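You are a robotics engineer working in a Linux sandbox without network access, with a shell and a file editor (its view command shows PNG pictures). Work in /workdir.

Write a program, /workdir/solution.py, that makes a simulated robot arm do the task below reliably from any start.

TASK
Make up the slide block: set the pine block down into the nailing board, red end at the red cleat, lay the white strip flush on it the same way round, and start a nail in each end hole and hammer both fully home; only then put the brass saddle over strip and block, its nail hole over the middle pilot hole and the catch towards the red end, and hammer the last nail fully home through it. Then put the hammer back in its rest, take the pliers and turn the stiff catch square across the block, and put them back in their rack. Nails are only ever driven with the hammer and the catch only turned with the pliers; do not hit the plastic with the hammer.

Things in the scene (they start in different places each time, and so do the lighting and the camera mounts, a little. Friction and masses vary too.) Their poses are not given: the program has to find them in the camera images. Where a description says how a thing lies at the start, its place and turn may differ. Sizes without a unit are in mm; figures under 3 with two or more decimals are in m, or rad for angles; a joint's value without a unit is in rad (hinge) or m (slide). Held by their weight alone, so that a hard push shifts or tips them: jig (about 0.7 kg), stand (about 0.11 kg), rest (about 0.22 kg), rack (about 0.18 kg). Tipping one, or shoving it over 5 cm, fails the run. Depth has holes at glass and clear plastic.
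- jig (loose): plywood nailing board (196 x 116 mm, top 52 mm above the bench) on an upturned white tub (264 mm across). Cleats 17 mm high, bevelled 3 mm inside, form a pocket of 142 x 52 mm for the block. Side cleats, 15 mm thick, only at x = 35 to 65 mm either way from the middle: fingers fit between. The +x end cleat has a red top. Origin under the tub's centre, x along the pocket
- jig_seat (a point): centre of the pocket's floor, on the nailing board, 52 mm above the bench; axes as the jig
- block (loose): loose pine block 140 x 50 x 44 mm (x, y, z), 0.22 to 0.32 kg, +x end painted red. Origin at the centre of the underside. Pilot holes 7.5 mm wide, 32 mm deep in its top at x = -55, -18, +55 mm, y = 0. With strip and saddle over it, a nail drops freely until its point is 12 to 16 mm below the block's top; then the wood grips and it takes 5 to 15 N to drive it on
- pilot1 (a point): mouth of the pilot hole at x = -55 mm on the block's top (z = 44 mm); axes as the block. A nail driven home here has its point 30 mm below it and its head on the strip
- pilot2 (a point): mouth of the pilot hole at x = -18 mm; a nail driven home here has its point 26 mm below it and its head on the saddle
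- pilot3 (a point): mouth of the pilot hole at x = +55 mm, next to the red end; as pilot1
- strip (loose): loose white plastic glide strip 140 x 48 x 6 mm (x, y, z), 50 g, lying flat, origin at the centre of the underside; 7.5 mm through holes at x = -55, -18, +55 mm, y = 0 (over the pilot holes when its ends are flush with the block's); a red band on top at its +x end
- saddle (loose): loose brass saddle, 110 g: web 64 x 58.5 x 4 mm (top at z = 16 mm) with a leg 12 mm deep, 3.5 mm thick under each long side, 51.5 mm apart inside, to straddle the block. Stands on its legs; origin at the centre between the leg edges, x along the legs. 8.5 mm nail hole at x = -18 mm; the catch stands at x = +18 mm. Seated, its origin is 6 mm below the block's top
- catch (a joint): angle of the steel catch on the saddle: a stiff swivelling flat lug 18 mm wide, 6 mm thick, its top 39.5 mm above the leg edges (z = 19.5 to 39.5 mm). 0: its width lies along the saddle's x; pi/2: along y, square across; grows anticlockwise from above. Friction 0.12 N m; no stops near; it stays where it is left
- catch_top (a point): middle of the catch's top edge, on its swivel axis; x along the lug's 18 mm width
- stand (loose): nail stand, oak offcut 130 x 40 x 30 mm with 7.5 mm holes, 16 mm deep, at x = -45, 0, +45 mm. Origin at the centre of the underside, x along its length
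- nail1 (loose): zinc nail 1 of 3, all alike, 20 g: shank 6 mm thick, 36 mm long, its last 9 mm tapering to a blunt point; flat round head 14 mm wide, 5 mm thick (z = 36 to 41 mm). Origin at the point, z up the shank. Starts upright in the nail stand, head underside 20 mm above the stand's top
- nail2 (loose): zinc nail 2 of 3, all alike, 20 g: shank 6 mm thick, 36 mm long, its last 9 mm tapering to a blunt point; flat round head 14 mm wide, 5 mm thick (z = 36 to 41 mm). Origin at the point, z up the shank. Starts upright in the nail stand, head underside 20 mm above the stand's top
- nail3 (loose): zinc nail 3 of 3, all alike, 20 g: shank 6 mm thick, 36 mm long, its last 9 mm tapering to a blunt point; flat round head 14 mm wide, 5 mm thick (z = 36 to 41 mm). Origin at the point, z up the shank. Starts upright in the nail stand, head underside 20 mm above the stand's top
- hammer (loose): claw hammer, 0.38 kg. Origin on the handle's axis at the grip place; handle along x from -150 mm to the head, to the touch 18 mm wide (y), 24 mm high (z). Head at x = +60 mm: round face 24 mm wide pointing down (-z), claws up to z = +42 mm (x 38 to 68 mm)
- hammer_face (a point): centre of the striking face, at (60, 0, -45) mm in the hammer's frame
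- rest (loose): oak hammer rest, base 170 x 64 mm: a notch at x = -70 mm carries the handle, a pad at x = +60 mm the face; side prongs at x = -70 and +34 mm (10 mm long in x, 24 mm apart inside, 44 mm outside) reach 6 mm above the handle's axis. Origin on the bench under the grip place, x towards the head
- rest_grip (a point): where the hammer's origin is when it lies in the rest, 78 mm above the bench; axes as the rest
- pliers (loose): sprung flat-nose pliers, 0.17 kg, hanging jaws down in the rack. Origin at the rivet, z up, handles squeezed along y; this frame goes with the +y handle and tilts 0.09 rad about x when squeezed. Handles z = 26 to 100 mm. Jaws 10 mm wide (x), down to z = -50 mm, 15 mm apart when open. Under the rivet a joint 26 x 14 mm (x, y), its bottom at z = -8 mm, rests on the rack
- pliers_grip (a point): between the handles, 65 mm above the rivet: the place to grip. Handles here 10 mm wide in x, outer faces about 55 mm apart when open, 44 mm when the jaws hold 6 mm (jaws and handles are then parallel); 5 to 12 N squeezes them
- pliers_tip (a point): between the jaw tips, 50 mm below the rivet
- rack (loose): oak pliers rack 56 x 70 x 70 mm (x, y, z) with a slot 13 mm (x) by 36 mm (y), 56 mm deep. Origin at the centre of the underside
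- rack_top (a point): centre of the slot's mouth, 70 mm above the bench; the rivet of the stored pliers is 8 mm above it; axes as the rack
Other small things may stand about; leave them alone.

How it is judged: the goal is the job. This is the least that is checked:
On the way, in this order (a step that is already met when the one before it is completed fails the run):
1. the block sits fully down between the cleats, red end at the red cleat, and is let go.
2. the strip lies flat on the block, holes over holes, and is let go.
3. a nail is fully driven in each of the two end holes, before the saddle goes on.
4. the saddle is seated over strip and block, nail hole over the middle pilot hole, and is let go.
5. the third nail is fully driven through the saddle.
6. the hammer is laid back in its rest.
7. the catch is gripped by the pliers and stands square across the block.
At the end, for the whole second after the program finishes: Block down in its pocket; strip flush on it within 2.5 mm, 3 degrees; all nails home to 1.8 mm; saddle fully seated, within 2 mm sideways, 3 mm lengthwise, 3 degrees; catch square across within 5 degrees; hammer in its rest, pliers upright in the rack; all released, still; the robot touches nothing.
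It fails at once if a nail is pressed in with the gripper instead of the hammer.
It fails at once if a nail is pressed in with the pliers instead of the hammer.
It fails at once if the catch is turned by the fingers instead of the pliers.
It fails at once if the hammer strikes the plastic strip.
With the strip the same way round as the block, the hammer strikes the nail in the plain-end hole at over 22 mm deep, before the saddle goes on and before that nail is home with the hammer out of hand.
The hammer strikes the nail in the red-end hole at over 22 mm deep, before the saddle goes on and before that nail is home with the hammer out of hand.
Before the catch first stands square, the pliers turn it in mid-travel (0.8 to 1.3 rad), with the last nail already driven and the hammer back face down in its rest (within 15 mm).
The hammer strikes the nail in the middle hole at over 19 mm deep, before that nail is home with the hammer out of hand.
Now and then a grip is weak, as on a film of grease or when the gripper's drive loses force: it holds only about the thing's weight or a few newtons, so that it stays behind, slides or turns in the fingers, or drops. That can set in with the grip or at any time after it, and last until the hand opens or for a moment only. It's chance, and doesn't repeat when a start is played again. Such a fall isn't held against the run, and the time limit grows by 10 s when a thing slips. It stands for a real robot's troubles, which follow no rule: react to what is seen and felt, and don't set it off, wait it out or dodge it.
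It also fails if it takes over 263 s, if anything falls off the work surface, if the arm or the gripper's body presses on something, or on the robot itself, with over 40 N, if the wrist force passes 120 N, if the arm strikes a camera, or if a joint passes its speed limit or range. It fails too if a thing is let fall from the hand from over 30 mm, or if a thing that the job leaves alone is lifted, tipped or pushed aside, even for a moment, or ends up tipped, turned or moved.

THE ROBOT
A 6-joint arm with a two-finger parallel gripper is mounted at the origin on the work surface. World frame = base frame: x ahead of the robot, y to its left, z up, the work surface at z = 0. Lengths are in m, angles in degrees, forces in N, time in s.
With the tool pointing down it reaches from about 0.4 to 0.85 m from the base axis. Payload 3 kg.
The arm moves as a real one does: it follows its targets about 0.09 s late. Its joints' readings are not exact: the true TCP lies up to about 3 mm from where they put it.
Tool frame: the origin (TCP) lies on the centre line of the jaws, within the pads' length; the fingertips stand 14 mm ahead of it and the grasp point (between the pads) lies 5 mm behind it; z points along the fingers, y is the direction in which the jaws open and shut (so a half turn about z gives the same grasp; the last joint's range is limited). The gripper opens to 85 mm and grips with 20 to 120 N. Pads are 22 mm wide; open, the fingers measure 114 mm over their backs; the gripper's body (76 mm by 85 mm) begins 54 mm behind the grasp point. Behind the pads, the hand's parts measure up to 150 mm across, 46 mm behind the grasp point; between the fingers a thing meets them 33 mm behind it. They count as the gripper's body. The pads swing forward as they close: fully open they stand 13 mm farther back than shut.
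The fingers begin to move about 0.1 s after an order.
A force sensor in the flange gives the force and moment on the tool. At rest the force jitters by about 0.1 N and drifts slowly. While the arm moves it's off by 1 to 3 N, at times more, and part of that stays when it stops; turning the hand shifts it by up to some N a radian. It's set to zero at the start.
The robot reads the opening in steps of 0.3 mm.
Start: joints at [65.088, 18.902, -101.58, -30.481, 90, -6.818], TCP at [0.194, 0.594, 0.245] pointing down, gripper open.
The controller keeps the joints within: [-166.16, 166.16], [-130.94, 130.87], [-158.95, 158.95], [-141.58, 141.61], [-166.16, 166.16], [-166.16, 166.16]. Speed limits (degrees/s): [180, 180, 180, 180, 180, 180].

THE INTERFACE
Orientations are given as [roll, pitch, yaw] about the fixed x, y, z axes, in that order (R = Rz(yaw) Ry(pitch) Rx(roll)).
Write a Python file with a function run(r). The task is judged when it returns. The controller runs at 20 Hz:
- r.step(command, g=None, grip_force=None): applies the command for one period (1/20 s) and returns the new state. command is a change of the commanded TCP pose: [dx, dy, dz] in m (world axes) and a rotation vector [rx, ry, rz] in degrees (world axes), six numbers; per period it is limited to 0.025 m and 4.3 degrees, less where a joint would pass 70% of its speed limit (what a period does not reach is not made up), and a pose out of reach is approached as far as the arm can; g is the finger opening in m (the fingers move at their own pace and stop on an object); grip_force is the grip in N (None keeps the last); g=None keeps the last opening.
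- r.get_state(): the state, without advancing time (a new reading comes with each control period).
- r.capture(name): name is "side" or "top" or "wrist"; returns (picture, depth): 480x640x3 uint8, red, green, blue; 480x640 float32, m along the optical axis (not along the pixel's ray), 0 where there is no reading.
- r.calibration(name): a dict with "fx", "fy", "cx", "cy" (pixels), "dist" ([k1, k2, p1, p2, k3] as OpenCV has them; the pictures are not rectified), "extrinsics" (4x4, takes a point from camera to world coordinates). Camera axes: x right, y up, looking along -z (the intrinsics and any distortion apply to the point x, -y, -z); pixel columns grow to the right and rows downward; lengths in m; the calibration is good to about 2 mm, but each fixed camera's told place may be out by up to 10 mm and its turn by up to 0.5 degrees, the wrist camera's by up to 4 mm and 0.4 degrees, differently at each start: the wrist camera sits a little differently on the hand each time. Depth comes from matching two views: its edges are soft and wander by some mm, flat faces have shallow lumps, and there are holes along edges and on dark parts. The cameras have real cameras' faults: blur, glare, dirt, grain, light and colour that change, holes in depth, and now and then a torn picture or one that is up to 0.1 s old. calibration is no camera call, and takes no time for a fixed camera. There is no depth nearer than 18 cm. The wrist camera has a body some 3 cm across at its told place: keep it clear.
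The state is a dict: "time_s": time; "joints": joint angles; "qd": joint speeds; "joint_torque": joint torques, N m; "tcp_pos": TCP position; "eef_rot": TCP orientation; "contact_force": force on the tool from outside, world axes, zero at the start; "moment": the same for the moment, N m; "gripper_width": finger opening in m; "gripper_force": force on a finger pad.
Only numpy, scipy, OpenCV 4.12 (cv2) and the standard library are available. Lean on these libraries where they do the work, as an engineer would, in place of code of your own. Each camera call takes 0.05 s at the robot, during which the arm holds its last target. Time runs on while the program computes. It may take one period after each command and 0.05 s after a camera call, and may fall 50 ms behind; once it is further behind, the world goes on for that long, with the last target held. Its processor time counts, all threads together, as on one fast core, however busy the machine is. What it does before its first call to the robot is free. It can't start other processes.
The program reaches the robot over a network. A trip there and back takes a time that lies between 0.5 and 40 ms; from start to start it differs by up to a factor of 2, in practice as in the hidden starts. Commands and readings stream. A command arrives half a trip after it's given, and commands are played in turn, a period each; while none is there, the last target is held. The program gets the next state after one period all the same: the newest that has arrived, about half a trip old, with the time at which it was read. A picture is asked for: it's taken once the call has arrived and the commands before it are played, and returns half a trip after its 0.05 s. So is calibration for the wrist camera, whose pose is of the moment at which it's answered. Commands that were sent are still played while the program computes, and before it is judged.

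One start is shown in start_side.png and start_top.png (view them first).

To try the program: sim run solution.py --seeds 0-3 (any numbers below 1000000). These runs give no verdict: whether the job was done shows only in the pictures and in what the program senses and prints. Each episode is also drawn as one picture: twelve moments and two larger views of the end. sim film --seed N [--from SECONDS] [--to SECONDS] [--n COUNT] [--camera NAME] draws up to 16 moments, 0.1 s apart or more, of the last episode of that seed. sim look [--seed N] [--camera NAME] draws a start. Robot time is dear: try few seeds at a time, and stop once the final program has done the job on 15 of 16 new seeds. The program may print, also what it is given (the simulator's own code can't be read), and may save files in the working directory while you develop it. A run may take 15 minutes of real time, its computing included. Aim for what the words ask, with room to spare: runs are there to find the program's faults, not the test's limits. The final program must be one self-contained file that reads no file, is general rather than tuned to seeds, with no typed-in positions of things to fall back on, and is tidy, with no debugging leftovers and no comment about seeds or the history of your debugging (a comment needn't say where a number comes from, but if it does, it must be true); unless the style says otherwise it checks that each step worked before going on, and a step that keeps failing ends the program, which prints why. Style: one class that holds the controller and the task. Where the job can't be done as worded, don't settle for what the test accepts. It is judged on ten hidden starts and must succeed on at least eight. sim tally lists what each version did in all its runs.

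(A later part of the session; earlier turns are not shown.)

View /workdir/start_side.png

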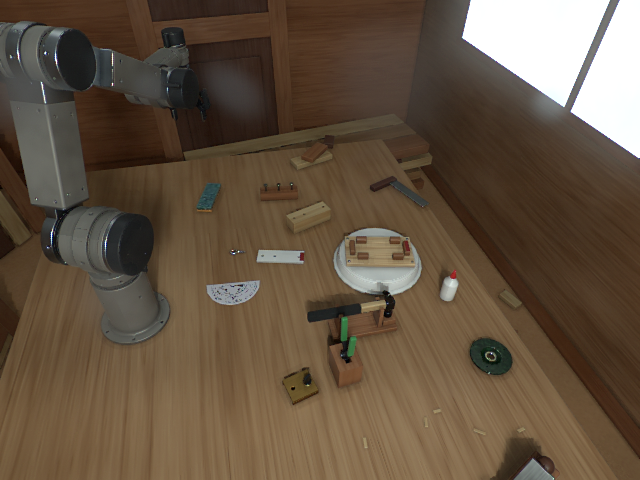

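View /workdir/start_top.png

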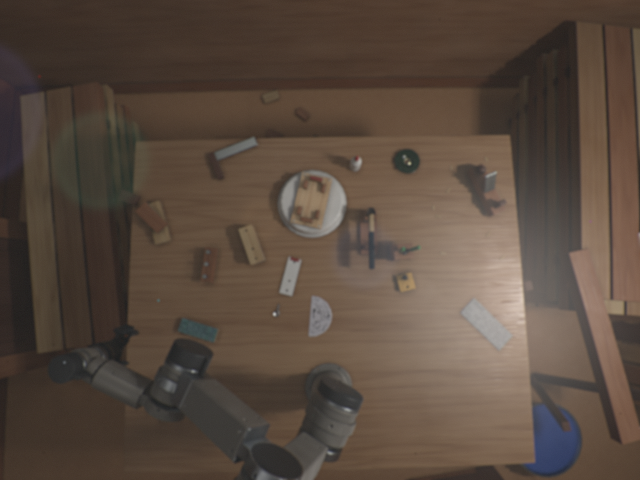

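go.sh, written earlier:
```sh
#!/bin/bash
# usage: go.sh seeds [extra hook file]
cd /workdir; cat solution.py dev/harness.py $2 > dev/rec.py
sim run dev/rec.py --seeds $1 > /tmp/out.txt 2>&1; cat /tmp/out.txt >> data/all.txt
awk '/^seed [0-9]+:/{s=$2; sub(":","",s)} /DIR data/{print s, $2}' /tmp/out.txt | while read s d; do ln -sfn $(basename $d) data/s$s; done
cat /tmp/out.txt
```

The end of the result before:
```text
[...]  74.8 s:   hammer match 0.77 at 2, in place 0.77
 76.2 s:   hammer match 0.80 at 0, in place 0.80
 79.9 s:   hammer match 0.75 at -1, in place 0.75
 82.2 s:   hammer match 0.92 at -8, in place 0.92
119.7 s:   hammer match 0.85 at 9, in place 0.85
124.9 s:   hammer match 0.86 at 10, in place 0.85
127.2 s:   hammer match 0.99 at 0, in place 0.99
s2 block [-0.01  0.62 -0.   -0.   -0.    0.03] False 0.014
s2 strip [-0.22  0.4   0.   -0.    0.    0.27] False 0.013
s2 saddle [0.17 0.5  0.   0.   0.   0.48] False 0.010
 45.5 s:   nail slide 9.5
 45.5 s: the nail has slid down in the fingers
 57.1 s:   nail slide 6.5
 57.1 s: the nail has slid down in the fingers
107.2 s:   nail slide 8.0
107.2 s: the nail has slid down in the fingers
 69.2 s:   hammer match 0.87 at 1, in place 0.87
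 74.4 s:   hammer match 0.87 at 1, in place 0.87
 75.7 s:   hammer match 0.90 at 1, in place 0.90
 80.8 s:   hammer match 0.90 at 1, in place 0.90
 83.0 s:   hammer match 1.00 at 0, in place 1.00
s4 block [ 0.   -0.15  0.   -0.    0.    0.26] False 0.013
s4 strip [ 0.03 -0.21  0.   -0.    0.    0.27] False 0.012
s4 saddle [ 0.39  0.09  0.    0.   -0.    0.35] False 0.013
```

```bash
cd /workdir && wc -l solution.py && sed -n 1,420p solution.py
```

```bash
cd /workdir && sed -n 420,800p solution.py
```

```bash
cd /workdir && sed -n 800,1300p solution.py
```

```bash
cd /workdir && for f in dev/go.sh dev/harness.py dev/off.py dev/t1.py dev/show.py dev/log.py; do echo "=== $f"; cat $f; done; ls -la data; sim tally
```

```text
1475 solution.py
"""Makes up the slide block: block, strip, two nails, saddle, third nail, catch.

Lengths are in mm, angles in degrees, forces in N.  Poses are 4x4 matrices.  The "hand" is the
tool frame turned over, so that its z points from the fingertips to the wrist and its x towards
the wrist camera.  Heights count from the bench as the wrist camera sees it.

Every step looks at what it is about to handle, acts, and checks the result.  A step that goes
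wrong raises Mishap and is tried again; whatever was dropped is searched for and picked up.
"""
from collections import deque
from itertools import product
from types import SimpleNamespace as Record

import cv2
import numpy as np
from numpy.linalg import inv, norm
from scipy.optimize import least_squares
from scipy.spatial.transform import Rotation

# ---------------------------------------------------------------------------------- geometry


def frame(x=0.0, y=0.0, z=0.0, yaw=0.0, pitch=0.0, roll=0.0):
    pose = np.eye(4)
    pose[:3, :3] = Rotation.from_euler('xyz', [roll, pitch, yaw], degrees=True).as_matrix()
    pose[:3, 3] = x, y, z
    return pose


def apply(pose, points):
    return np.asarray(points) @ pose[:3, :3].T + pose[:3, 3]


def difference(start, end):
    """Shift and rotation vector, in world axes, from one pose to another."""
    turn = Rotation.from_matrix(end[:3, :3] @ start[:3, :3].T).as_rotvec(degrees=True)
    return np.r_[end[:3, 3] - start[:3, 3], turn]


def displaced(pose, change):
    pose = pose.copy()
    pose[:3, :3] = Rotation.from_rotvec(change[3:], degrees=True).as_matrix() @ pose[:3, :3]
    pose[:3, 3] += change[:3]
    return pose


def offset(reference, pose):
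    """Shift and rotation vector of a pose in the reference's own axes."""
    return difference(np.eye(4), inv(reference) @ pose)


def raised(pose, by):
    pose = pose.copy()
    pose[2, 3] += by
    return pose


def at_height(pose, z):
    return raised(pose, z - pose[2, 3])


def direction(vector):
    return np.degrees(np.arctan2(vector[1], vector[0]))


def tilt_of(pose):
    return np.degrees(np.arccos(np.clip(pose[2, 2], -1, 1)))


def levelled(pose):
    return frame(*pose[:3, 3], direction(pose[:, 0]))


def outwards(pose):
    """The pose or its half turn, whichever has x pointing away from the robot."""
    return pose if pose[:2, 0] @ pose[:2, 3] > 0 else pose @ frame(yaw=180)


def grid(xs, ys, zs):
    return np.stack(np.meshgrid(xs, ys, zs), -1).reshape(-1, 3).astype(float)


def thinned(points, count):
    return points[np.linspace(0, len(points) - 1, min(count, len(points))).astype(int)]


def rectangle(length, width, z, x=0.0, y=0.0, step=2.0):
    """Points on the sides of a level rectangle, each followed by its outward normal."""
    along, across = (np.linspace(2 - s / 2, s / 2 - 2, int(s / step)) for s in (length, width))
    return np.array([(x + a, y + s * width / 2, z, 0, s, 0) for s in (-1, 1) for a in along]
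                    + [(x + s * length / 2, y + a, z, s, 0, 0) for s in (-1, 1) for a in across])


def circle(diameter, z, x=0.0, hole=False):
    angles = np.linspace(0, 2 * np.pi, 24, endpoint=False)
    radial = np.c_[np.cos(angles), np.sin(angles), 0 * angles]
    return np.c_[radial * diameter / 2 + (x, 0, z), -radial if hole else radial]


def solid(*boxes):
    """A union of boxes, each (size, pose, radius of the edges along its z), and points on its skin."""
    sizes, poses, radii = zip(*boxes)
    shape = Record(half=np.array(sizes) / 2, inverse=inv(np.array(poses)), radius=np.array(radii))
    points = np.vstack([apply(pose, grid(*(np.linspace(-s / 2, s / 2, int(s / 2) + 2) for s in size)))
                        for size, pose, _ in boxes])
    shape.skin = np.random.default_rng(0).permutation(points[abs(distance(shape, points) + 0.3) < 0.6])
    shape.centre = (shape.skin.min(0) + shape.skin.max(0)) / 2
    shape.span = norm(np.ptp(shape.skin, axis=0))
    return shape


def distance(shape, points):
    """Signed distance of points from a solid."""
    local = points @ shape.inverse[:, :3, :3].transpose(0, 2, 1) + shape.inverse[:, None, :3, 3]
    x, y, z = (abs(local) - shape.half[:, None]).transpose(2, 0, 1)

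    def corner(a, b):
        return np.hypot(np.maximum(a, 0), np.maximum(b, 0)) + np.minimum(np.maximum(a, b), 0)

    radius = shape.radius[:, None]
    return corner(corner(x + radius, y + radius) - radius, z).min(0)


def pliers_solid(squeeze):
    """The pliers with each half turned this far from where jaws and handles are parallel."""
    half = (((12, 9, 70), frame(0, 17.5, 63), 2), ((10, 8, 30), frame(0, 9, 16, roll=-33), 0),
            ((10, 7, 44), frame(0, -6.5, -28), 0))
    return solid(((16, 16, 26), frame(pitch=90), 8),
                 *((size, frame(yaw=side, roll=squeeze) @ pose, radius)
                   for side in (0, 180) for size, pose, radius in half))


# ------------------------------------------------------------------------------------- robot

SHOULDER, UPPER_ARM, FOREARM, SIDE_STEP, WRIST, TOOL = 275.52, 361.9, 314.84, 74.19, 232.02, 212.9
START_JOINTS = np.array([65.088, 18.902, -101.58, -30.481, 90, -6.818])
JOINT_RANGE = np.array([166.16, 130.87, 158.95, 141.58, 166.16, 166.16])
FRICTION_LAG = np.array([0.27, 0.27, 0.27, 0.27, 0.21, 0.19])  # servo error that just beats friction
SERVO_TIME = 0.29  # integral time of the joint servos, s
PERIOD = 0.05
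WIDE_OPEN = 85.0
FLIP = frame(roll=180)


def wrist_pose(q):
    return (frame(0, 0, SHOULDER, q[0], q[1]) @ frame(0, 0, UPPER_ARM, pitch=-q[2])
            @ frame(0, SIDE_STEP, FOREARM, pitch=q[3]))


def hand_pose(q):
    return wrist_pose(q) @ frame(0, 0, WRIST, q[4] - 90) @ frame(TOOL, pitch=-90) @ frame(yaw=-q[5])


def joint_angles(hand):
    """Inverse kinematics, elbow up; None where the pose is out of reach."""
    x, y, z = apply(hand, (0, 0, TOOL))
    reach = np.sqrt(max(x * x + y * y - SIDE_STEP ** 2, 1))
    q1 = direction((x, y)) - direction((reach, SIDE_STEP))
    turn = (frame(yaw=-q1) @ hand @ frame(pitch=90))[:3, :3]
    lean, q5, q6 = Rotation.from_matrix(turn).as_euler('YZX', degrees=True)
    out = reach - WRIST * np.sin(np.radians(lean))
    up = z - SHOULDER - WRIST * np.cos(np.radians(lean))
    cosine = (out * out + up * up - UPPER_ARM ** 2 - FOREARM ** 2) / (2 * UPPER_ARM * FOREARM)
    if abs(cosine) > 0.985:
        return None
    q3 = -np.degrees(np.arccos(cosine))
    q2 = direction((up, out)) - direction((UPPER_ARM + FOREARM * cosine, FOREARM * np.sqrt(1 - cosine ** 2)))
    q = np.array([q1, q2, q3, lean - q2 + q3, q5 + 90, q6])
    return q if np.all(abs(q) < JOINT_RANGE - 2) else None


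def fingertip(width):
    """How far the fingertips stand ahead of the TCP; they swing on links 57.5 mm long."""
    return np.sqrt(57.5 ** 2 - (width / 2 - 5.5) ** 2) - 43.2


def finger_points(opening, width):
    """The room that the fingers take as they close from the opening to the width."""
    tip, pad = -fingertip(width), opening / 2
    one = np.vstack([grid((-11, -4, 4, 11), np.linspace(width / 2, pad + 8, 6), (tip, tip + 8)),
                     grid((-13, 0, 13), (pad + 15,), (tip + 20,)),
                     grid((-14, 0, 14), (pad + 22, pad + 30), (tip + 44,))])
    return np.vstack([one, one * (1, -1, 1)])


def body_points(hand, q, opening):
    """Points, in the world, around the gripper's body, the camera and the arm's wrist."""
    knuckle = 58 + 0.2 * opening
    around = np.vstack([grid((-18, 0, 18), np.linspace(-knuckle, knuckle, 9), (50, 75)),
                        grid((60, 78, 96), (-20, 0, 20), (110, 145)),
                        *(circle(86 if z < 160 else 104, z)[::2, :3] for z in range(59, 260, 20))])
    link = apply(wrist_pose(q), grid((0,), (0,), np.linspace(0, WRIST, 9)))
    under = np.vstack([link + shift for shift in grid((-40, 0, 40), (-40, 0, 40), (-60,))])
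    return np.vstack([apply(hand, around), under])


# ------------------------------------------------------------------------------------- things

PILOTS = (-55, -18, 55)
POCKET_FLOOR, BLOCK_TOP, NAIL_LENGTH, HEAD = 52, 44, 41, 5
FACE = frame(60, 0, -45)
X_AXIS, Y_AXIS, Z_AXIS = np.eye(3)

# shape: the solid.  size, top, edges, holes: its flat top.  grip, width, force: the usual grasp.
# holds: (jaw axis, width, places) of the grasps that can be used on it however it lies.
# rests: (pitch, roll) in which it can be laid on the bench.
NAIL = Record(
    shape=solid(((14, 14, 5), frame(z=38.5), 7), ((6, 6, 30), frame(z=21), 3), ((4, 4, 6), frame(z=3), 2)),
    top=41, edges=circle(14, 41), grip=frame(z=28 + fingertip(14)), width=14, force=30,
    holds=[(Y_AXIS, 14, [(0, 0, 38.5)])], rests=[(99, 0)])
THINGS = {
    'jig': Record(size=(196, 116), top=52, edges=np.vstack(
        [rectangle(196, 116, 52, step=4), *(rectangle(15, 46, 69, x) for x in (-78.5, 78.5)),
         *(rectangle(30, 15, 69, x, y) for x in (-50, 50) for y in (-33.5, 33.5))])),
    'stand': Record(shape=solid(((130, 40, 30), frame(z=15), 0)),
                    size=(130, 40), top=30, edges=rectangle(130, 40, 30)),
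    'rack': Record(shape=solid(((56, 70, 70), frame(z=35), 0)),
                   size=(56, 70), top=70, edges=rectangle(56, 70, 70)),
    'rest': Record(shape=solid(((170, 64, 14), frame(-5, 0, 7), 0), ((36, 40, 19), frame(60, 0, 23.5), 0),
                               ((10, 44, 52), frame(-70, 0, 40), 0),
                               *(((10, 10, 70), frame(x, y, 49), 0) for x in (-70, 34) for y in (-17, 17)))),
    'block': Record(
        shape=solid(((140, 50, 44), frame(z=22), 0)), size=(140, 50), top=44, edges=rectangle(140, 50, 44),
        holes=np.vstack([circle(7.5, 44, x, True) for x in PILOTS]),
        grip=frame(z=16 + fingertip(50)), width=50, force=50,
        holds=[(axis, width, [(x, 0, 22) for x in (0, -48, 48)]) for axis, width in ((Y_AXIS, 50), (Z_AXIS, 44))],
        rests=[(0, 0), (90, 0), (-90, 0), (0, 90), (0, -90)]),
    'strip': Record(
        shape=solid(((140, 48, 6), frame(z=3), 0)), size=(140, 48), top=6, edges=rectangle(140, 48, 6),
        holes=np.vstack([circle(7.5, 6, x, True) for x in PILOTS]),
        grip=frame(z=1 + fingertip(48)), width=48, force=30,
        holds=[(Y_AXIS, 48, [(x, 0, 4.5) for x in (0, -25, 25, -50, 50)])], rests=[(0, 0)]),
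    'saddle': Record(
        shape=solid(((64, 58.5, 4), frame(z=14), 0), ((20, 20, 3.5), frame(18, 0, 17.75), 10),
                    ((16, 10, 20), frame(18, 0, 29.5), 5), *(((64, 3.5, 12), frame(0, y, 6), 0) for y in (-27.5, 27.5))),
        size=(64, 58.5), top=16, edges=rectangle(64, 58.5, 16), holes=circle(8.5, 16, -18, True),
        grip=frame(z=2 + fingertip(58.5)), width=58.5, force=30,
        holds=[(Y_AXIS, 58.5, [(x, 0, 9) for x in (0, -18, 18)]), (X_AXIS, 64, [(0, y, 14) for y in (0, -18, 18)])],
        rests=[(0, 0), (90, 0), (-90, 0), (0, 90), (0, -90)]),
    'hammer': Record(
        shape=solid(((25, 20, 132), frame(-84, pitch=90), 5), ((22, 18, 68), frame(15, pitch=90), 5),
                    ((24, 23, 28), frame(59.5), 3), ((24, 24, 32), frame(60, 0, -29), 12),
                    ((11, 23, 20), frame(56, 0, 22, pitch=-22), 0), ((7, 24, 20), frame(47, 0, 35, pitch=-55), 0)),
        grip=frame(3), width=18, force=110,
        holds=[(axis, width, [(x, 0, 0) for x in (3, -20, -42)]) for axis, width in ((Y_AXIS, 18), (Z_AXIS, 24))],
        rests=[(0, 90), (0, -90)]),
    'pliers': Record(
        shape=pliers_solid(-5), shut=pliers_solid(3.5), grip=frame(z=70), width=35, spread=62, force=40,
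        holds=[(Y_AXIS, 35, [(0, 0, z) for z in (70, 55)])], rests=[(92, 0), (-92, 0)]),
    'nail 1': NAIL, 'nail 2': NAIL, 'nail 3': NAIL,
}
# For each nail: its hole in the stand, its pilot hole, and the thickness of what it holds down.
NAILS = {'nail 1': (45, 55, 6), 'nail 2': (0, -55, 6), 'nail 3': (-45, -18, 10)}

# Where the wrist camera looks from to find everything: (distance from the base, bearing).
SURVEY = ((560, 38), (580, 4), (540, -32), (450, -15), (680, -15), (680, 20), (450, 25), (540, 60), (540, -55))
CELL, MAP_CORNER, MAP_SHAPE = 3.0, np.array([-100.0, -900.0]), (400, 600)
TRIES = 5


class Mishap(Exception):
    """Something went wrong that another try may put right."""


class SlideBlockMaker:
    def __init__(self, robot):
        cv2.setNumThreads(1)
        self.robot = robot
        self.opening, self.grip_force = WIDE_OPEN, 40.0
        self.rise = 0.0  # true height less reported height
        self.forces = deque(maxlen=3)
        self.read(robot.get_state())
        self.target = hand_pose(START_JOINTS)
        self.sent = self.turned_at = START_JOINTS
        self.plan = deque([START_JOINTS] * 4, maxlen=4)
        self.load, self.kick = np.zeros(6), np.zeros(6)
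        self.lens = self.camera_model('wrist')
        self.mount = inv(self.hand) @ self.lens.pose
        self.ground = np.zeros(MAP_SHAPE, np.float32)  # heights of the jig and of all unknown things
        self.poses, self.homes = {}, {}
        self.astray, self.assembled, self.driven = set(), {'jig'}, set()
        self.held = None
        self.side_depth = robot.capture('side')[1]

    def say(self, text):
        print(f'{self.time:5.1f} s: {text}')

    # ------------------------------------------------------------------------------ controller

    def read(self, state):
        roll, pitch, yaw = state['eef_rot']
        self.hand = raised(frame(*np.array(state['tcp_pos']) * 1000, yaw, pitch, roll) @ FLIP, self.rise)
        self.time = state['time_s']
        self.joints, self.joint_speeds = np.array(state['joints']), np.array(state['qd'])
        self.width = state['gripper_width'] * 1000
        self.forces.append(np.array(state['contact_force']))

    def solve(self, hand):
        return joint_angles(raised(hand, -self.rise))

    def reach(self, hand):
        q = self.solve(hand)
        if q is None:
            raise Mishap(f'the arm cannot reach {hand[:3, 3].round()}')
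        return q

    def beat_friction(self, q):
        """Joint command for q.  A joint sticks until its servo has wound the load on it from one
        side of its friction to the other; a decaying kick does that at once."""
        self.plan.append(q)
        error = self.plan[0] - self.joints
        stuck = abs(self.joint_speeds) < 0.12
        self.load = np.clip(self.load + stuck * error * PERIOD / (FRICTION_LAG * SERVO_TIME), -1, 1)
        moving = abs(q - self.turned_at) > 0.012
        left_off = stuck & (abs(error) > 0.04) & (abs(q - self.plan[0]) < 0.03)
        wanted = np.where(left_off, np.sign(error), np.where(moving, np.sign(q - self.turned_at), self.load))
        self.turned_at = np.where(moving, q, self.turned_at)
        self.kick = self.kick * (1 - PERIOD / SERVO_TIME) + FRICTION_LAG * (wanted - self.load)
        self.load = wanted
        return q + self.kick

    def tick(self, target=None):
        """One control period.  Raises Mishap as soon as the fingers close on nothing."""
        target = self.target if target is None else target
        command = self.beat_friction(self.reach(target))
        step = difference(hand_pose(self.sent), hand_pose(command))
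        self.target, self.sent = target.copy(), command
        self.read(self.robot.step(np.r_[step[:3] / 1000, step[3:]], self.opening / 1000, self.grip_force))
        if self.held and self.width < self.held.width - 5:
            name = self.let_go()
            self.astray.add(name)
            raise Mishap(f'the {name} has slipped out of the fingers')

    def wait(self, seconds):
        for _ in range(round(seconds / PERIOD)):
            self.tick()

    def follow(self, path, speed=450.0, acceleration=1900.0):
        """Runs smoothly along path(0..1), within the limits of the hand's and the joints' speeds."""
        poses = [path(u) for u in np.linspace(0, 1, 7)]
        steps = np.array([difference(a, b) for a, b in zip(poses, poses[1:])])
        way, turn = 6 * norm(steps[:, :3], axis=1).max(), 6 * norm(steps[:, 3:], axis=1).max()
        sweep = 6 * abs(np.diff([self.reach(pose) for pose in poses], axis=0)).max()
        seconds = max(1.5 * way / speed, np.sqrt(6 * way / acceleration),
                      1.5 * turn / 72, np.sqrt(6 * turn / 400), 1.5 * sweep / 100)
        for u in np.linspace(0, 1, int(np.ceil(seconds / PERIOD - 0.5)) + 1)[1:]:
            self.tick(path(u * u * (3 - 2 * u)))

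    def move(self, goal, **pace):
        start, change = self.target, difference(self.target, goal)
        self.follow(lambda u: displaced(start, change * u), **pace)

    def lift(self, by, **pace):
        self.move(raised(self.target, by), **pace)

    def settle(self, within=1.0):
        self.wait(0.1)
        for _ in range(24):
            before = self.hand[:3, 3]
            self.tick()
            if norm(self.hand[:3, 3] - before) < 0.15 and norm(self.hand[:3, 3] - self.target[:3, 3]) < within:
                return

    def feel(self, stages, force=4.0):
        """Goes straight through (pose, speed) stages and stops if it meets something.
        Returns how far short of the last pose that happened, or None."""
        zero, goal = np.mean(self.forces, 0), stages[-1][0]
        ahead = goal[:3, 3] - self.target[:3, 3]
        ahead /= max(norm(ahead), 1e-6)
        way, start = [], self.target
        for pose, speed in stages:
            change = difference(start, pose)
            count = int(np.ceil(norm(change[:3]) / (speed * PERIOD)))
            way += [displaced(start, change * u) for u in np.linspace(0, 1, count + 1)[1:]]
            start = pose
        for pose in way + [goal] * 3:
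            self.tick(pose)
            if (zero - self.forces[-1]) @ ahead > force:
                short = (goal[:3, 3] - self.hand[:3, 3]) @ ahead
                self.tick(displaced(goal, np.r_[-ahead * (short + 0.3), 0, 0, 0]))
                return short
        return None

    def fingers(self, opening, force=None):
        self.opening, self.grip_force = np.clip(opening, 0, WIDE_OPEN), force or self.grip_force
        self.wait(0.2)
        for _ in range(30):
            before = self.width
            self.tick()
            if abs(self.width - before) < 0.4:
                return

    # ------------------------------------------------------------------------------- free room

    @staticmethod
    def cells(points):
        index = np.clip(((points[..., :2] - MAP_CORNER) / CELL).astype(int), 0, np.array(MAP_SHAPE) - 1)
        return index[..., 0], index[..., 1]

    @staticmethod
    def widened(heights, by):
        return cv2.dilate(heights, np.ones((2 * round(by / CELL) + 1,) * 2, np.uint8))

    def stamped(self, heights, without=None):
        for name, pose in self.poses.items():
            if name not in ('jig', without):
                points = apply(pose, THINGS[name].shape.skin)
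                np.maximum.at(heights, self.cells(points), points[:, 2].astype(np.float32))
        return heights

    def skyline(self, without=None):
        """Height map of everything on the bench but this thing, or the one in the hand."""
        return self.stamped(self.ground.copy(), self.held.name if self.held else without)

    def chart(self, views):
        """Enters into the ground map what the views show, leaving out the things that have a model."""
        seen = np.full(MAP_SHAPE, -100, np.float32)
        for view in views:
            heights = cv2.erode(view.height, np.ones((3, 3), np.uint8))
            np.maximum.at(seen, self.cells(view.points[heights > -50]), heights[heights > -50])
```

```text
            np.maximum.at(seen, self.cells(view.points[heights > -50]), heights[heights > -50])
        modelled = self.widened(self.stamped(np.zeros(MAP_SHAPE, np.float32)), 9) > 0
        self.ground = np.where((seen > -50) & ~modelled, np.maximum(seen, 0), self.ground)

    def room(self, hand, opening, width, skyline, wide):
        """Least height of the fingers, and of the rest of the hand, above what lies under them."""
        q = self.solve(hand)
        if q is None:
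            return -np.inf, -np.inf
        tips, body = apply(hand, finger_points(opening, width)), body_points(hand, q, opening)
        return np.min(tips[:, 2] - skyline[self.cells(tips)]), np.min(body[:, 2] - wide[self.cells(body)])

    def safe_height(self, start, goal):
        """The lowest height at which the hand, and what it holds, can swing between two poses."""
        z = max(start[2, 3], goal[2, 3])
        first, last = self.reach(at_height(start, z)), self.reach(at_height(goal, z))
        opening = self.width if self.held else max(self.opening, self.width)
        carried = finger_points(opening, min(self.opening, self.width))
        if self.held:
            carried = np.vstack([carried, apply(self.held.pose, self.held.outline)])
        points = []
        for q in np.linspace(first, last, int(abs(last - first).max() / 1.5) + 1):
            hand = raised(hand_pose(q), self.rise)
            points += [apply(hand, carried), body_points(hand, q, opening)]
        points = np.vstack(points)
        return z + 12 + np.max(self.widened(self.skyline(), 9)[self.cells(points)] - points[:, 2])

    def swing_over(self, goal):
        """Rises as far as needed and swings to above the goal."""
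        z = self.safe_height(self.target, goal)
        self.lift(max(z - self.target[2, 3], 0))
        first, last = self.reach(self.target), self.reach(at_height(goal, max(z, goal[2, 3])))
        self.follow(lambda u: raised(hand_pose(first + (last - first) * u), self.rise))

    def travel(self, goal, within=1.0):
        self.swing_over(goal)
        self.move(goal)
        self.settle(within)

    # ---------------------------------------------------------------------------------- seeing

    def camera_model(self, name):
        told = self.robot.calibration(name)
        lens = Record(matrix=np.array([[told['fx'], 0, told['cx']], [0, told['fy'], told['cy']], [0, 0, 1]]),
                      distortion=np.array(told['dist'], float), pose=np.array(told['extrinsics'], float) @ FLIP)
        lens.pose[:3, 3] *= 1000
        pixels = np.dstack(np.meshgrid(np.arange(640.0), np.arange(480.0))).reshape(-1, 1, 2)
        rays = cv2.undistortPoints(pixels, lens.matrix, lens.distortion).reshape(480, 640, 2)
        lens.rays = np.dstack([rays, np.ones((480, 640))]).astype(np.float32)
        return lens

    def look(self):
        """A wrist picture with its points in the world.  With the hand empty, the bench sets the heights."""
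        rgb, depth = self.robot.capture('wrist')
        depth = cv2.medianBlur(depth, 3) * 1000
        points = cv2.transform(self.lens.rays * depth[..., None], (self.hand @ self.mount)[:3])
        bench = points[::4, ::4][(depth[::4, ::4] > 0) & (abs(points[::4, ::4, 2]) < 9)]
        if not self.held and len(bench) > 1500:
            bench = bench[abs(bench[:, 2] - np.percentile(bench[:, 2], 40)) < 2.5]
            level = float(np.median(bench[:, 2]))
            self.shift_heights(-level)
            points[..., 2] -= level
        return Record(colour=cv2.GaussianBlur(cv2.medianBlur(rgb, 3).astype(np.float32), (0, 0), 0.7),
                      depth=depth, points=points, height=np.where(depth > 0, points[..., 2], np.float32(-100)),
                      hand=self.hand, camera=self.hand @ self.mount, bench=bench)

    def shift_heights(self, by):
        self.rise += by
        self.hand, self.target = raised(self.hand, by), raised(self.target, by)

    def look_at(self, pose, above, back=35.0):
        """Looks down, with the hand this far above the pose and behind it."""
        goal = outwards(levelled(pose)) @ frame(-back, 0, above)
        if not self.held:
            self.opening = WIDE_OPEN
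        self.travel(at_height(goal, max(goal[2, 3], self.safe_height(goal, goal))))
        return self.look()

    def pixels(self, view, points):
        local = apply(inv(view.camera), np.reshape(points, (-1, 3)))
        slopes = np.c_[np.clip(local[:, :2] / local[:, 2:], -1, 1), np.ones(len(local))]
        return cv2.projectPoints(slopes, np.zeros(3), np.zeros(3), self.lens.matrix, self.lens.distortion)[0][:, 0]

    def sample(self, view, image, points):
        """What an image of this view holds where the points appear."""
        where = self.pixels(view, points).astype(np.float32).reshape(len(points), -1, 2)
        values = cv2.remap(image, where, None, cv2.INTER_NEAREST if image.ndim == 2 else cv2.INTER_LINEAR,
                           borderValue=-100)
        return values.reshape(points.shape[:-1] + image.shape[2:])

    def spot(self, view, image, pose, x, y, z, radius=2.0):
        """The median of an image over a small square on a thing."""
        steps = np.linspace(-radius, radius, 5)
        return np.median(self.sample(view, image, apply(pose, grid(x + steps, y + steps, (z,)))), 0)

    def edge_offsets(self, view, points, normals, reach, colour):
        """How far along its normal from each point there is a step, and where one was found."""
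        steps = np.linspace(-reach, reach, 25)
        if colour:
            profile = self.sample(view, view.colour, points[:, None] + normals[:, None] * steps[:, None])
            slope = norm(np.gradient(profile, axis=1), axis=2)
            weight = np.maximum(slope - 0.6 * slope.max(1, keepdims=True), 1e-9)
            offsets = weight @ steps / weight.sum(1)
            return offsets, (slope.max(1) > 0.8) & (abs(offsets) < 0.8 * reach)
        level = points[:, 2:] - 3
        wall_seen = np.sum((view.camera[:3, 3] - points) * normals, 1) > 0
        points = points - 3 * wall_seen[:, None] * Z_AXIS
        heights = self.sample(view, view.height, points[:, None] + normals[:, None] * steps[:, None])
        inside = (heights > level) & (heights < level + 11)
        offsets = (inside.sum(1) - len(steps) / 2) * (steps[1] - steps[0])
        return offsets, inside[:, 0] & (heights[:, -1] < level[:, 0])

    def fit_edges(self, view, pose, edges, reaches=(7, 3), colour=False, free=(0, 1, 5)):
        """Moves a flat outline on to the steps in height, or in colour, that the view shows.
        Returns the pose and the share of the outline that lies on a step."""
        free = list(free)
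        for reach in reaches:
            normals = edges[:, 3:]
            offsets, found = self.edge_offsets(view, apply(pose, edges[:, :3]), normals @ pose[:3, :3].T,
                                               reach, colour)
            sight = edges[:, :3] - apply(inv(pose), view.camera[:3, 3])
            gain = normals - np.outer(np.sum(sight * normals, 1) / sight[:, 2], Z_AXIS)
            rows = np.c_[np.c_[gain, np.radians(np.cross(edges[:, :3], gain))][:, free], np.ones(len(edges))][found]
            matrix = np.vstack([rows, np.diag([0.03] * len(free) + [8.0 if 2 in free else 1.5])])
            wanted = np.r_[offsets[found], np.zeros(len(free) + 1)]
            fit = least_squares(lambda x: matrix @ x - wanted, np.zeros(len(free) + 1), lambda x: matrix.copy(),
                                loss='cauchy', f_scale=reach / 6, max_nfev=15)
            change = np.zeros(6)
            change[free] = fit.x[:-1]
            pose = pose @ displaced(np.eye(4), change)
        return pose, np.sum(abs(fit.fun[:len(rows)]) < (0.5 if colour else 1.2)) / len(edges)

    @staticmethod
    def fit_solid(points, shape, pose, free=range(6), scale=1.0, rounds=20):
        """Moves a solid on to points.  Returns the pose and the share of the points on its skin."""
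        free, local = list(free), apply(inv(pose), points) - shape.centre

        def moved(x):
            change = np.zeros(6)
            change[free] = x
            return displaced(np.eye(4), change)

        def gaps(x):
            return np.r_[distance(shape, apply(inv(moved(x)), local) + shape.centre), 0.01 * x]

        fit = least_squares(gaps, np.zeros(len(free)), loss='cauchy', f_scale=scale, max_nfev=rounds, ftol=1e-4)
        return (pose @ frame(*shape.centre) @ moved(fit.x) @ frame(*-shape.centre),
                np.mean(abs(fit.fun[:len(points)]) < 1.5 * scale))

    def track(self, points, shape, pose, free=range(6), reach=12.0, scale=1.0):
        """Fits a solid to those points that lie near where it is thought to be."""
        share = 0.0
        for near, softness in ((reach, 3 * scale), (4 * scale, scale)):
            local = apply(inv(pose), points)
            boxed = points[norm(local - shape.centre, axis=1) < shape.span / 2 + near]
            boxed = thinned(boxed, 6000)
            close = boxed[distance(shape, apply(inv(pose), boxed)) < near]
            if len(close) < 30:
                return pose, 0.0
            pose, share = self.fit_solid(thinned(close, 600), shape, pose, free, softness)
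        return pose, share

    def measure(self, view, name, pose, reaches=(7, 3)):
        """Refines the pose of a level thing: by depth, then, for the three parts, by colour."""
        thing = THINGS[name]
        pose, share = self.fit_edges(view, pose, thing.edges, reaches)
        if hasattr(thing, 'holes'):
            fine, fine_share = self.fit_edges(view, pose, np.vstack([thing.edges, thing.holes]), (2, 1.5), True)
            if fine_share > 0.5 and abs(offset(pose, fine)).max() < 1.2:
                pose = fine
        return pose, share

    def lies_flat(self, view, name, pose):
        """Whether the part's top is at the height that the pose gives it, all over."""
        (length, width), top = THINGS[name].size, THINGS[name].top
        errors = np.array([self.spot(view, view.height, pose, x, y, top) - pose[2, 3] - top
                           for x in (7 - length / 2, 0, length / 2 - 7) for y in (7 - width / 2, width / 2 - 7)])
        errors = errors[errors > -90]
        return len(errors) >= 3 and abs(errors).max() < 1.5

    def marks(self, view, name, pose):
        """Positive if the marks that tell a thing, and which way round it is, are where they belong."""
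        def redness(x, z):
            red, green, _ = self.spot(view, view.colour, pose, x, 0, z, 3) + 1
            return red / green

        def points_near(x, radius, low, high):
            local = apply(inv(pose), view.points[view.height > pose[2, 3] + low])
            return np.sum((norm(local[:, :2] - (x, 0), axis=1) < radius) & (local[:, 2] < high))

        if name == 'jig':
            return redness(80, 69) - redness(-80, 69)
        if name == 'strip':
            return redness(64.5, 6) - redness(-64.5, 6) - 0.15
        if name == 'block':
            shade = [self.spot(view, view.colour, pose, x, 0, 44, 1.5).sum() + 1 for x in (*PILOTS, 18)]
            return 0.85 - max(shade[:3]) / shade[3]
        if name == 'saddle':
            return points_near(18, 10, 20, 43) - 12
        if name == 'stand':
            return min(points_near(x, 9, 48, 60) for x in (-45, 0, 45)) - 8
        return points_near(0, 40, 140, 190) - 30

    @staticmethod
    def blobs(mask, least):
        count, labels, stats, _ = cv2.connectedComponentsWithStats(mask.astype(np.uint8))
        return [labels == label for label in range(1, count) if stats[label, cv2.CC_STAT_AREA] >= least]

    def detect(self, view, name):
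        """Finds a thing that stands on the bench by its flat top.  Returns a score and the pose."""
        thing, found = THINGS[name], [(0.0, None)]
        flat = (abs(cv2.medianBlur(view.height, 5) - thing.top) < 3).astype(np.uint8)
        for blob in self.blobs(cv2.morphologyEx(flat, cv2.MORPH_OPEN, np.ones((7, 7), np.uint8)), 300):
            points = view.points[blob & (abs(view.height - thing.top) < 4)]
            centre, sides, angle = cv2.minAreaRect(points[:, :2].copy())
            for quarter in range(4):
                if np.all(abs(np.roll(sides, quarter) - thing.size) < 8 + 0.03 * np.array(thing.size)):
                    pose, share = self.fit_edges(view, frame(*centre, 0, angle + 90 * quarter), thing.edges)
                    if share > 0.45 and self.marks(view, name, pose) > 0:
                        found.append((share, pose))
        return max(found, key=lambda item: item[0])

    def detect_hammer(self, view):
        """Finds the hammer in its rest by the claws that stand above the level handle."""
        shape, found = THINGS['hammer'].shape, [(0.0, None)]
        level = view.points[abs(view.height - 89) < 3]
        claws = cv2.dilate((abs(view.height - 114) < 9).astype(np.uint8), np.ones((9, 9), np.uint8))
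        for blob in self.blobs(claws, 250):
            head = np.median(view.points[blob & (abs(view.height - 114) < 9)], 0)
            away = level[:, :2] - head[:2]
            away = away[abs(norm(away, axis=1) - 65) < 40]
            if len(away) > 150:
                pose = frame(*head[:2], 78, direction(-np.median(away, 0))) @ frame(-48)
                pose, share = self.track(view.points[view.height > 85], shape, pose, (0, 1, 5), scale=1.5)
                seen = self.sample(view, view.height, apply(pose, grid(range(-60, 30, 3), (0,), (11,))))
                if share > 0.7 and np.mean(abs(seen - 89) < 5) > 0.7:
                    found.append((share, pose))
        return max(found, key=lambda item: item[0])

    def find_head(self, view, hole, low, high):
        """Centre of the top of a nail's head between two heights above a hole, or None."""
        local = apply(inv(hole), view.points[view.height > hole[2, 3] + low])
        local = local[(norm(local[:, :2], axis=1) < 15) & (local[:, 2] < high)]
        if len(local) < 60:
            return None
        local = local[abs(local[:, 2] - np.percentile(local[:, 2], 70)) < 1.8]
        if len(local) < 40:
            return None
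        nail = hole @ frame(*local[:, :2].mean(0), np.median(local[:, 2]) - NAIL_LENGTH)
        nail, share = self.fit_edges(view, nail, NAIL.edges, (3,), free=(0, 1))
        return apply(inv(hole) @ nail, (0, 0, NAIL_LENGTH)) if share > 0.4 else None

    def recognise(self, view, name):
        """Finds a thing, lying any way, among what the view shows above the known scene."""
        shape, skyline = THINGS[name].shape, self.skyline(name)
        new = view.height > self.widened(skyline, 3)[self.cells(view.points)] + 2.8
        new = cv2.morphologyEx(new.astype(np.uint8), cv2.MORPH_OPEN, np.ones((3, 3), np.uint8))
        tries = []
        for blob in self.blobs(cv2.dilate(new, np.ones((9, 9), np.uint8)), 200):
            points = view.points[blob & (new > 0)]
            centre, sides, angle = cv2.minAreaRect(points[:, :2].copy())
            if not 0.25 * shape.span < max(sides) < 1.1 * shape.span + 15:
                continue
            base = frame(*centre, 0, angle + (0 if sides[0] > sides[1] else 90))
            local = apply(inv(base), points)
            slope = np.clip(np.degrees(np.arctan(np.polyfit(local[:, 0], local[:, 2], 1)[0])), -50, 50)
            for pitch, turn in product((0, -slope) if abs(slope) > 10 else (0,), Rotation.create_group('O')):
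                pose = base @ displaced(frame(pitch=pitch), np.zeros(6))
                pose[:3, :3] = pose[:3, :3] @ turn.as_matrix()
                skin = apply(pose, shape.skin[:300])
                low, high = skin.min(0), skin.max(0)
                pose[:3, 3] += np.r_[centre - (low + high)[:2] / 2, np.percentile(points[:, 2], 98) - high[2]]
                tries.append((self.agreement(view, name, pose, points, skyline, 4.0), pose, points))
        best_score, best = 0.45, None
        for _, pose, points in sorted(tries, key=lambda item: -item[0])[:12]:
            for scale in (3.0, 1.0):
                pose, _ = self.fit_solid(thinned(points, 300), shape, pose, scale=scale, rounds=12)
            score = self.agreement(view, name, pose, points, skyline, 1.6)
            if name in ('block', 'strip'):
                sight = view.camera[:3, 3] - pose[:3, 3]
                if pose[:3, 2] @ sight > 0.25 * norm(sight):
                    score += 0.15 * np.sign(self.marks(view, name, pose))
            if score > best_score:
                best_score, best = score, pose
        return best

    def agreement(self, view, name, pose, points, skyline, tolerance):
        """Share of the points on the thing, less the shares of it in empty air or under the ground."""
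        shape = THINGS[name].shape
        on_skin = abs(distance(shape, apply(inv(pose), thinned(points, 300)))) < tolerance
        skin = apply(pose, shape.skin[:300])
        depth = self.sample(view, cv2.erode(view.depth, np.ones((3, 3), np.uint8)), skin)
        in_air = depth > apply(inv(view.camera), skin)[:, 2] + 2 * tolerance
        buried = skin[:, 2] < skyline[self.cells(skin)] - 2 * tolerance
        return on_skin.mean() - 1.5 * in_air.mean() - buried.mean()

    def search(self, name):
        """Looks for a thing that has gone astray, first around where it was last known to be."""
        last = self.poses[name][:3, 3]
        self.lift(max(min(70, 280 - self.target[2, 3]), 0))
        radius, bearing = norm(last[:2]), direction(last)
        for out, aside in ((0, 0), (130, 0), (-130, 0), (0, 22), (0, -22), (-130, 25), (-130, -25), (130, 25), (130, -25)):
            self.opening = WIDE_OPEN
            self.travel(frame(yaw=bearing + aside) @ frame(np.clip(radius + out - 20, 390, 740), 0, 290))
            pose = self.recognise(self.look(), name)
            if pose is not None:
                break
        else:
            raise Mishap(f'cannot find the {name}')
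        shape = THINGS[name].shape
        for _ in range(4):
            self.poses[name] = pose
            centre = apply(pose, shape.centre)
            top = apply(pose, shape.skin)[:, 2].max()
            view = self.look_at(frame(*centre[:2], top, direction(centre)), max(68, 0.6 * shape.span), 45)
            before, pose = pose, self.recognise(view, name)
            if pose is None:
                raise Mishap(f'cannot make out how the {name} lies')
            if norm(apply(pose, shape.centre) - apply(before, shape.centre)) < 4:
                break
        if THINGS[name] is NAIL:
            pose = pose @ frame(yaw=direction(pose[2, :2]))
        self.poses[name] = pose
        self.chart([view])
        self.say(f'found the {name} at {pose[:3, 3].round()}, tilted {tilt_of(pose):.0f} degrees')

    # -------------------------------------------------------------------------------- handling

    def grasp(self, name, hand, width):
        """Closes the fingers, from this hand pose, on a thing that is this wide between them."""
        thing, pose = THINGS[name], self.poses[name]
        grip = inv(hand) @ pose
        inside = apply(grip, thing.shape.skin)
        depth = inside[abs(inside[:, 0]) < 20, 2].max() + fingertip(width)
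        self.opening = self.clear_opening(name, width)
        self.swing_over(hand @ frame(z=depth + 6))
        if tilt_of(hand) > 3:
            self.move(hand @ frame(z=depth + 6))
            self.settle()
        self.move(hand @ frame(z=4), speed=150 if tilt_of(hand) > 3 else 300)
        self.settle(0.8)
        if (self.feel([(hand, 20)], 6.0) or 0) > 2.5:
            self.move(hand @ frame(z=depth + 6))
            self.astray.add(name)
            raise Mishap(f'the fingers met something on the way to the {name}')
        self.fingers(width - 14, thing.force)
        if abs(self.width + 1.5 - width) > 4:
            self.fingers(self.clear_opening(name, width))
            self.move(hand @ frame(z=depth + 6))
            self.astray.add(name)
            raise Mishap(f'the fingers missed the {name}')
        grip[[0, 2], 3] = (inv(self.hand) @ pose)[[0, 2], 3]
        self.held = Record(name=name, pose=grip, width=self.width, opening=self.clear_opening(name, width),
                           outline=thing.shape.skin[:400], usual=abs(offset(thing.grip, inv(grip))).max() < 15,
                           picture=None, slipped=False)
        self.astray.discard(name)

    @staticmethod
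    def clear_opening(name, width):
        return getattr(THINGS[name], 'spread', width) + 13

    def let_go(self):
        name = self.held.name
        self.poses[name], self.held = self.hand @ self.held.pose, None
        return name

    def release(self, extra=0.0):
        """Opens the fingers and draws them back off the thing."""
        held = self.held
        inside = apply(held.pose, held.outline)
        self.let_go()
        self.fingers(held.opening + extra)
        self.move(self.target @ frame(z=inside[abs(inside[:, 0]) < 25, 2].max(initial=0) + 18), acceleration=1200)

    def holding(self, pose):
        """The hand pose that puts the held thing at this pose."""
        return pose @ inv(self.held.pose)

    def check_grip(self):
        """Looks whether the held thing has moved in the fingers, and allows for it if it has."""
        held = self.held
```

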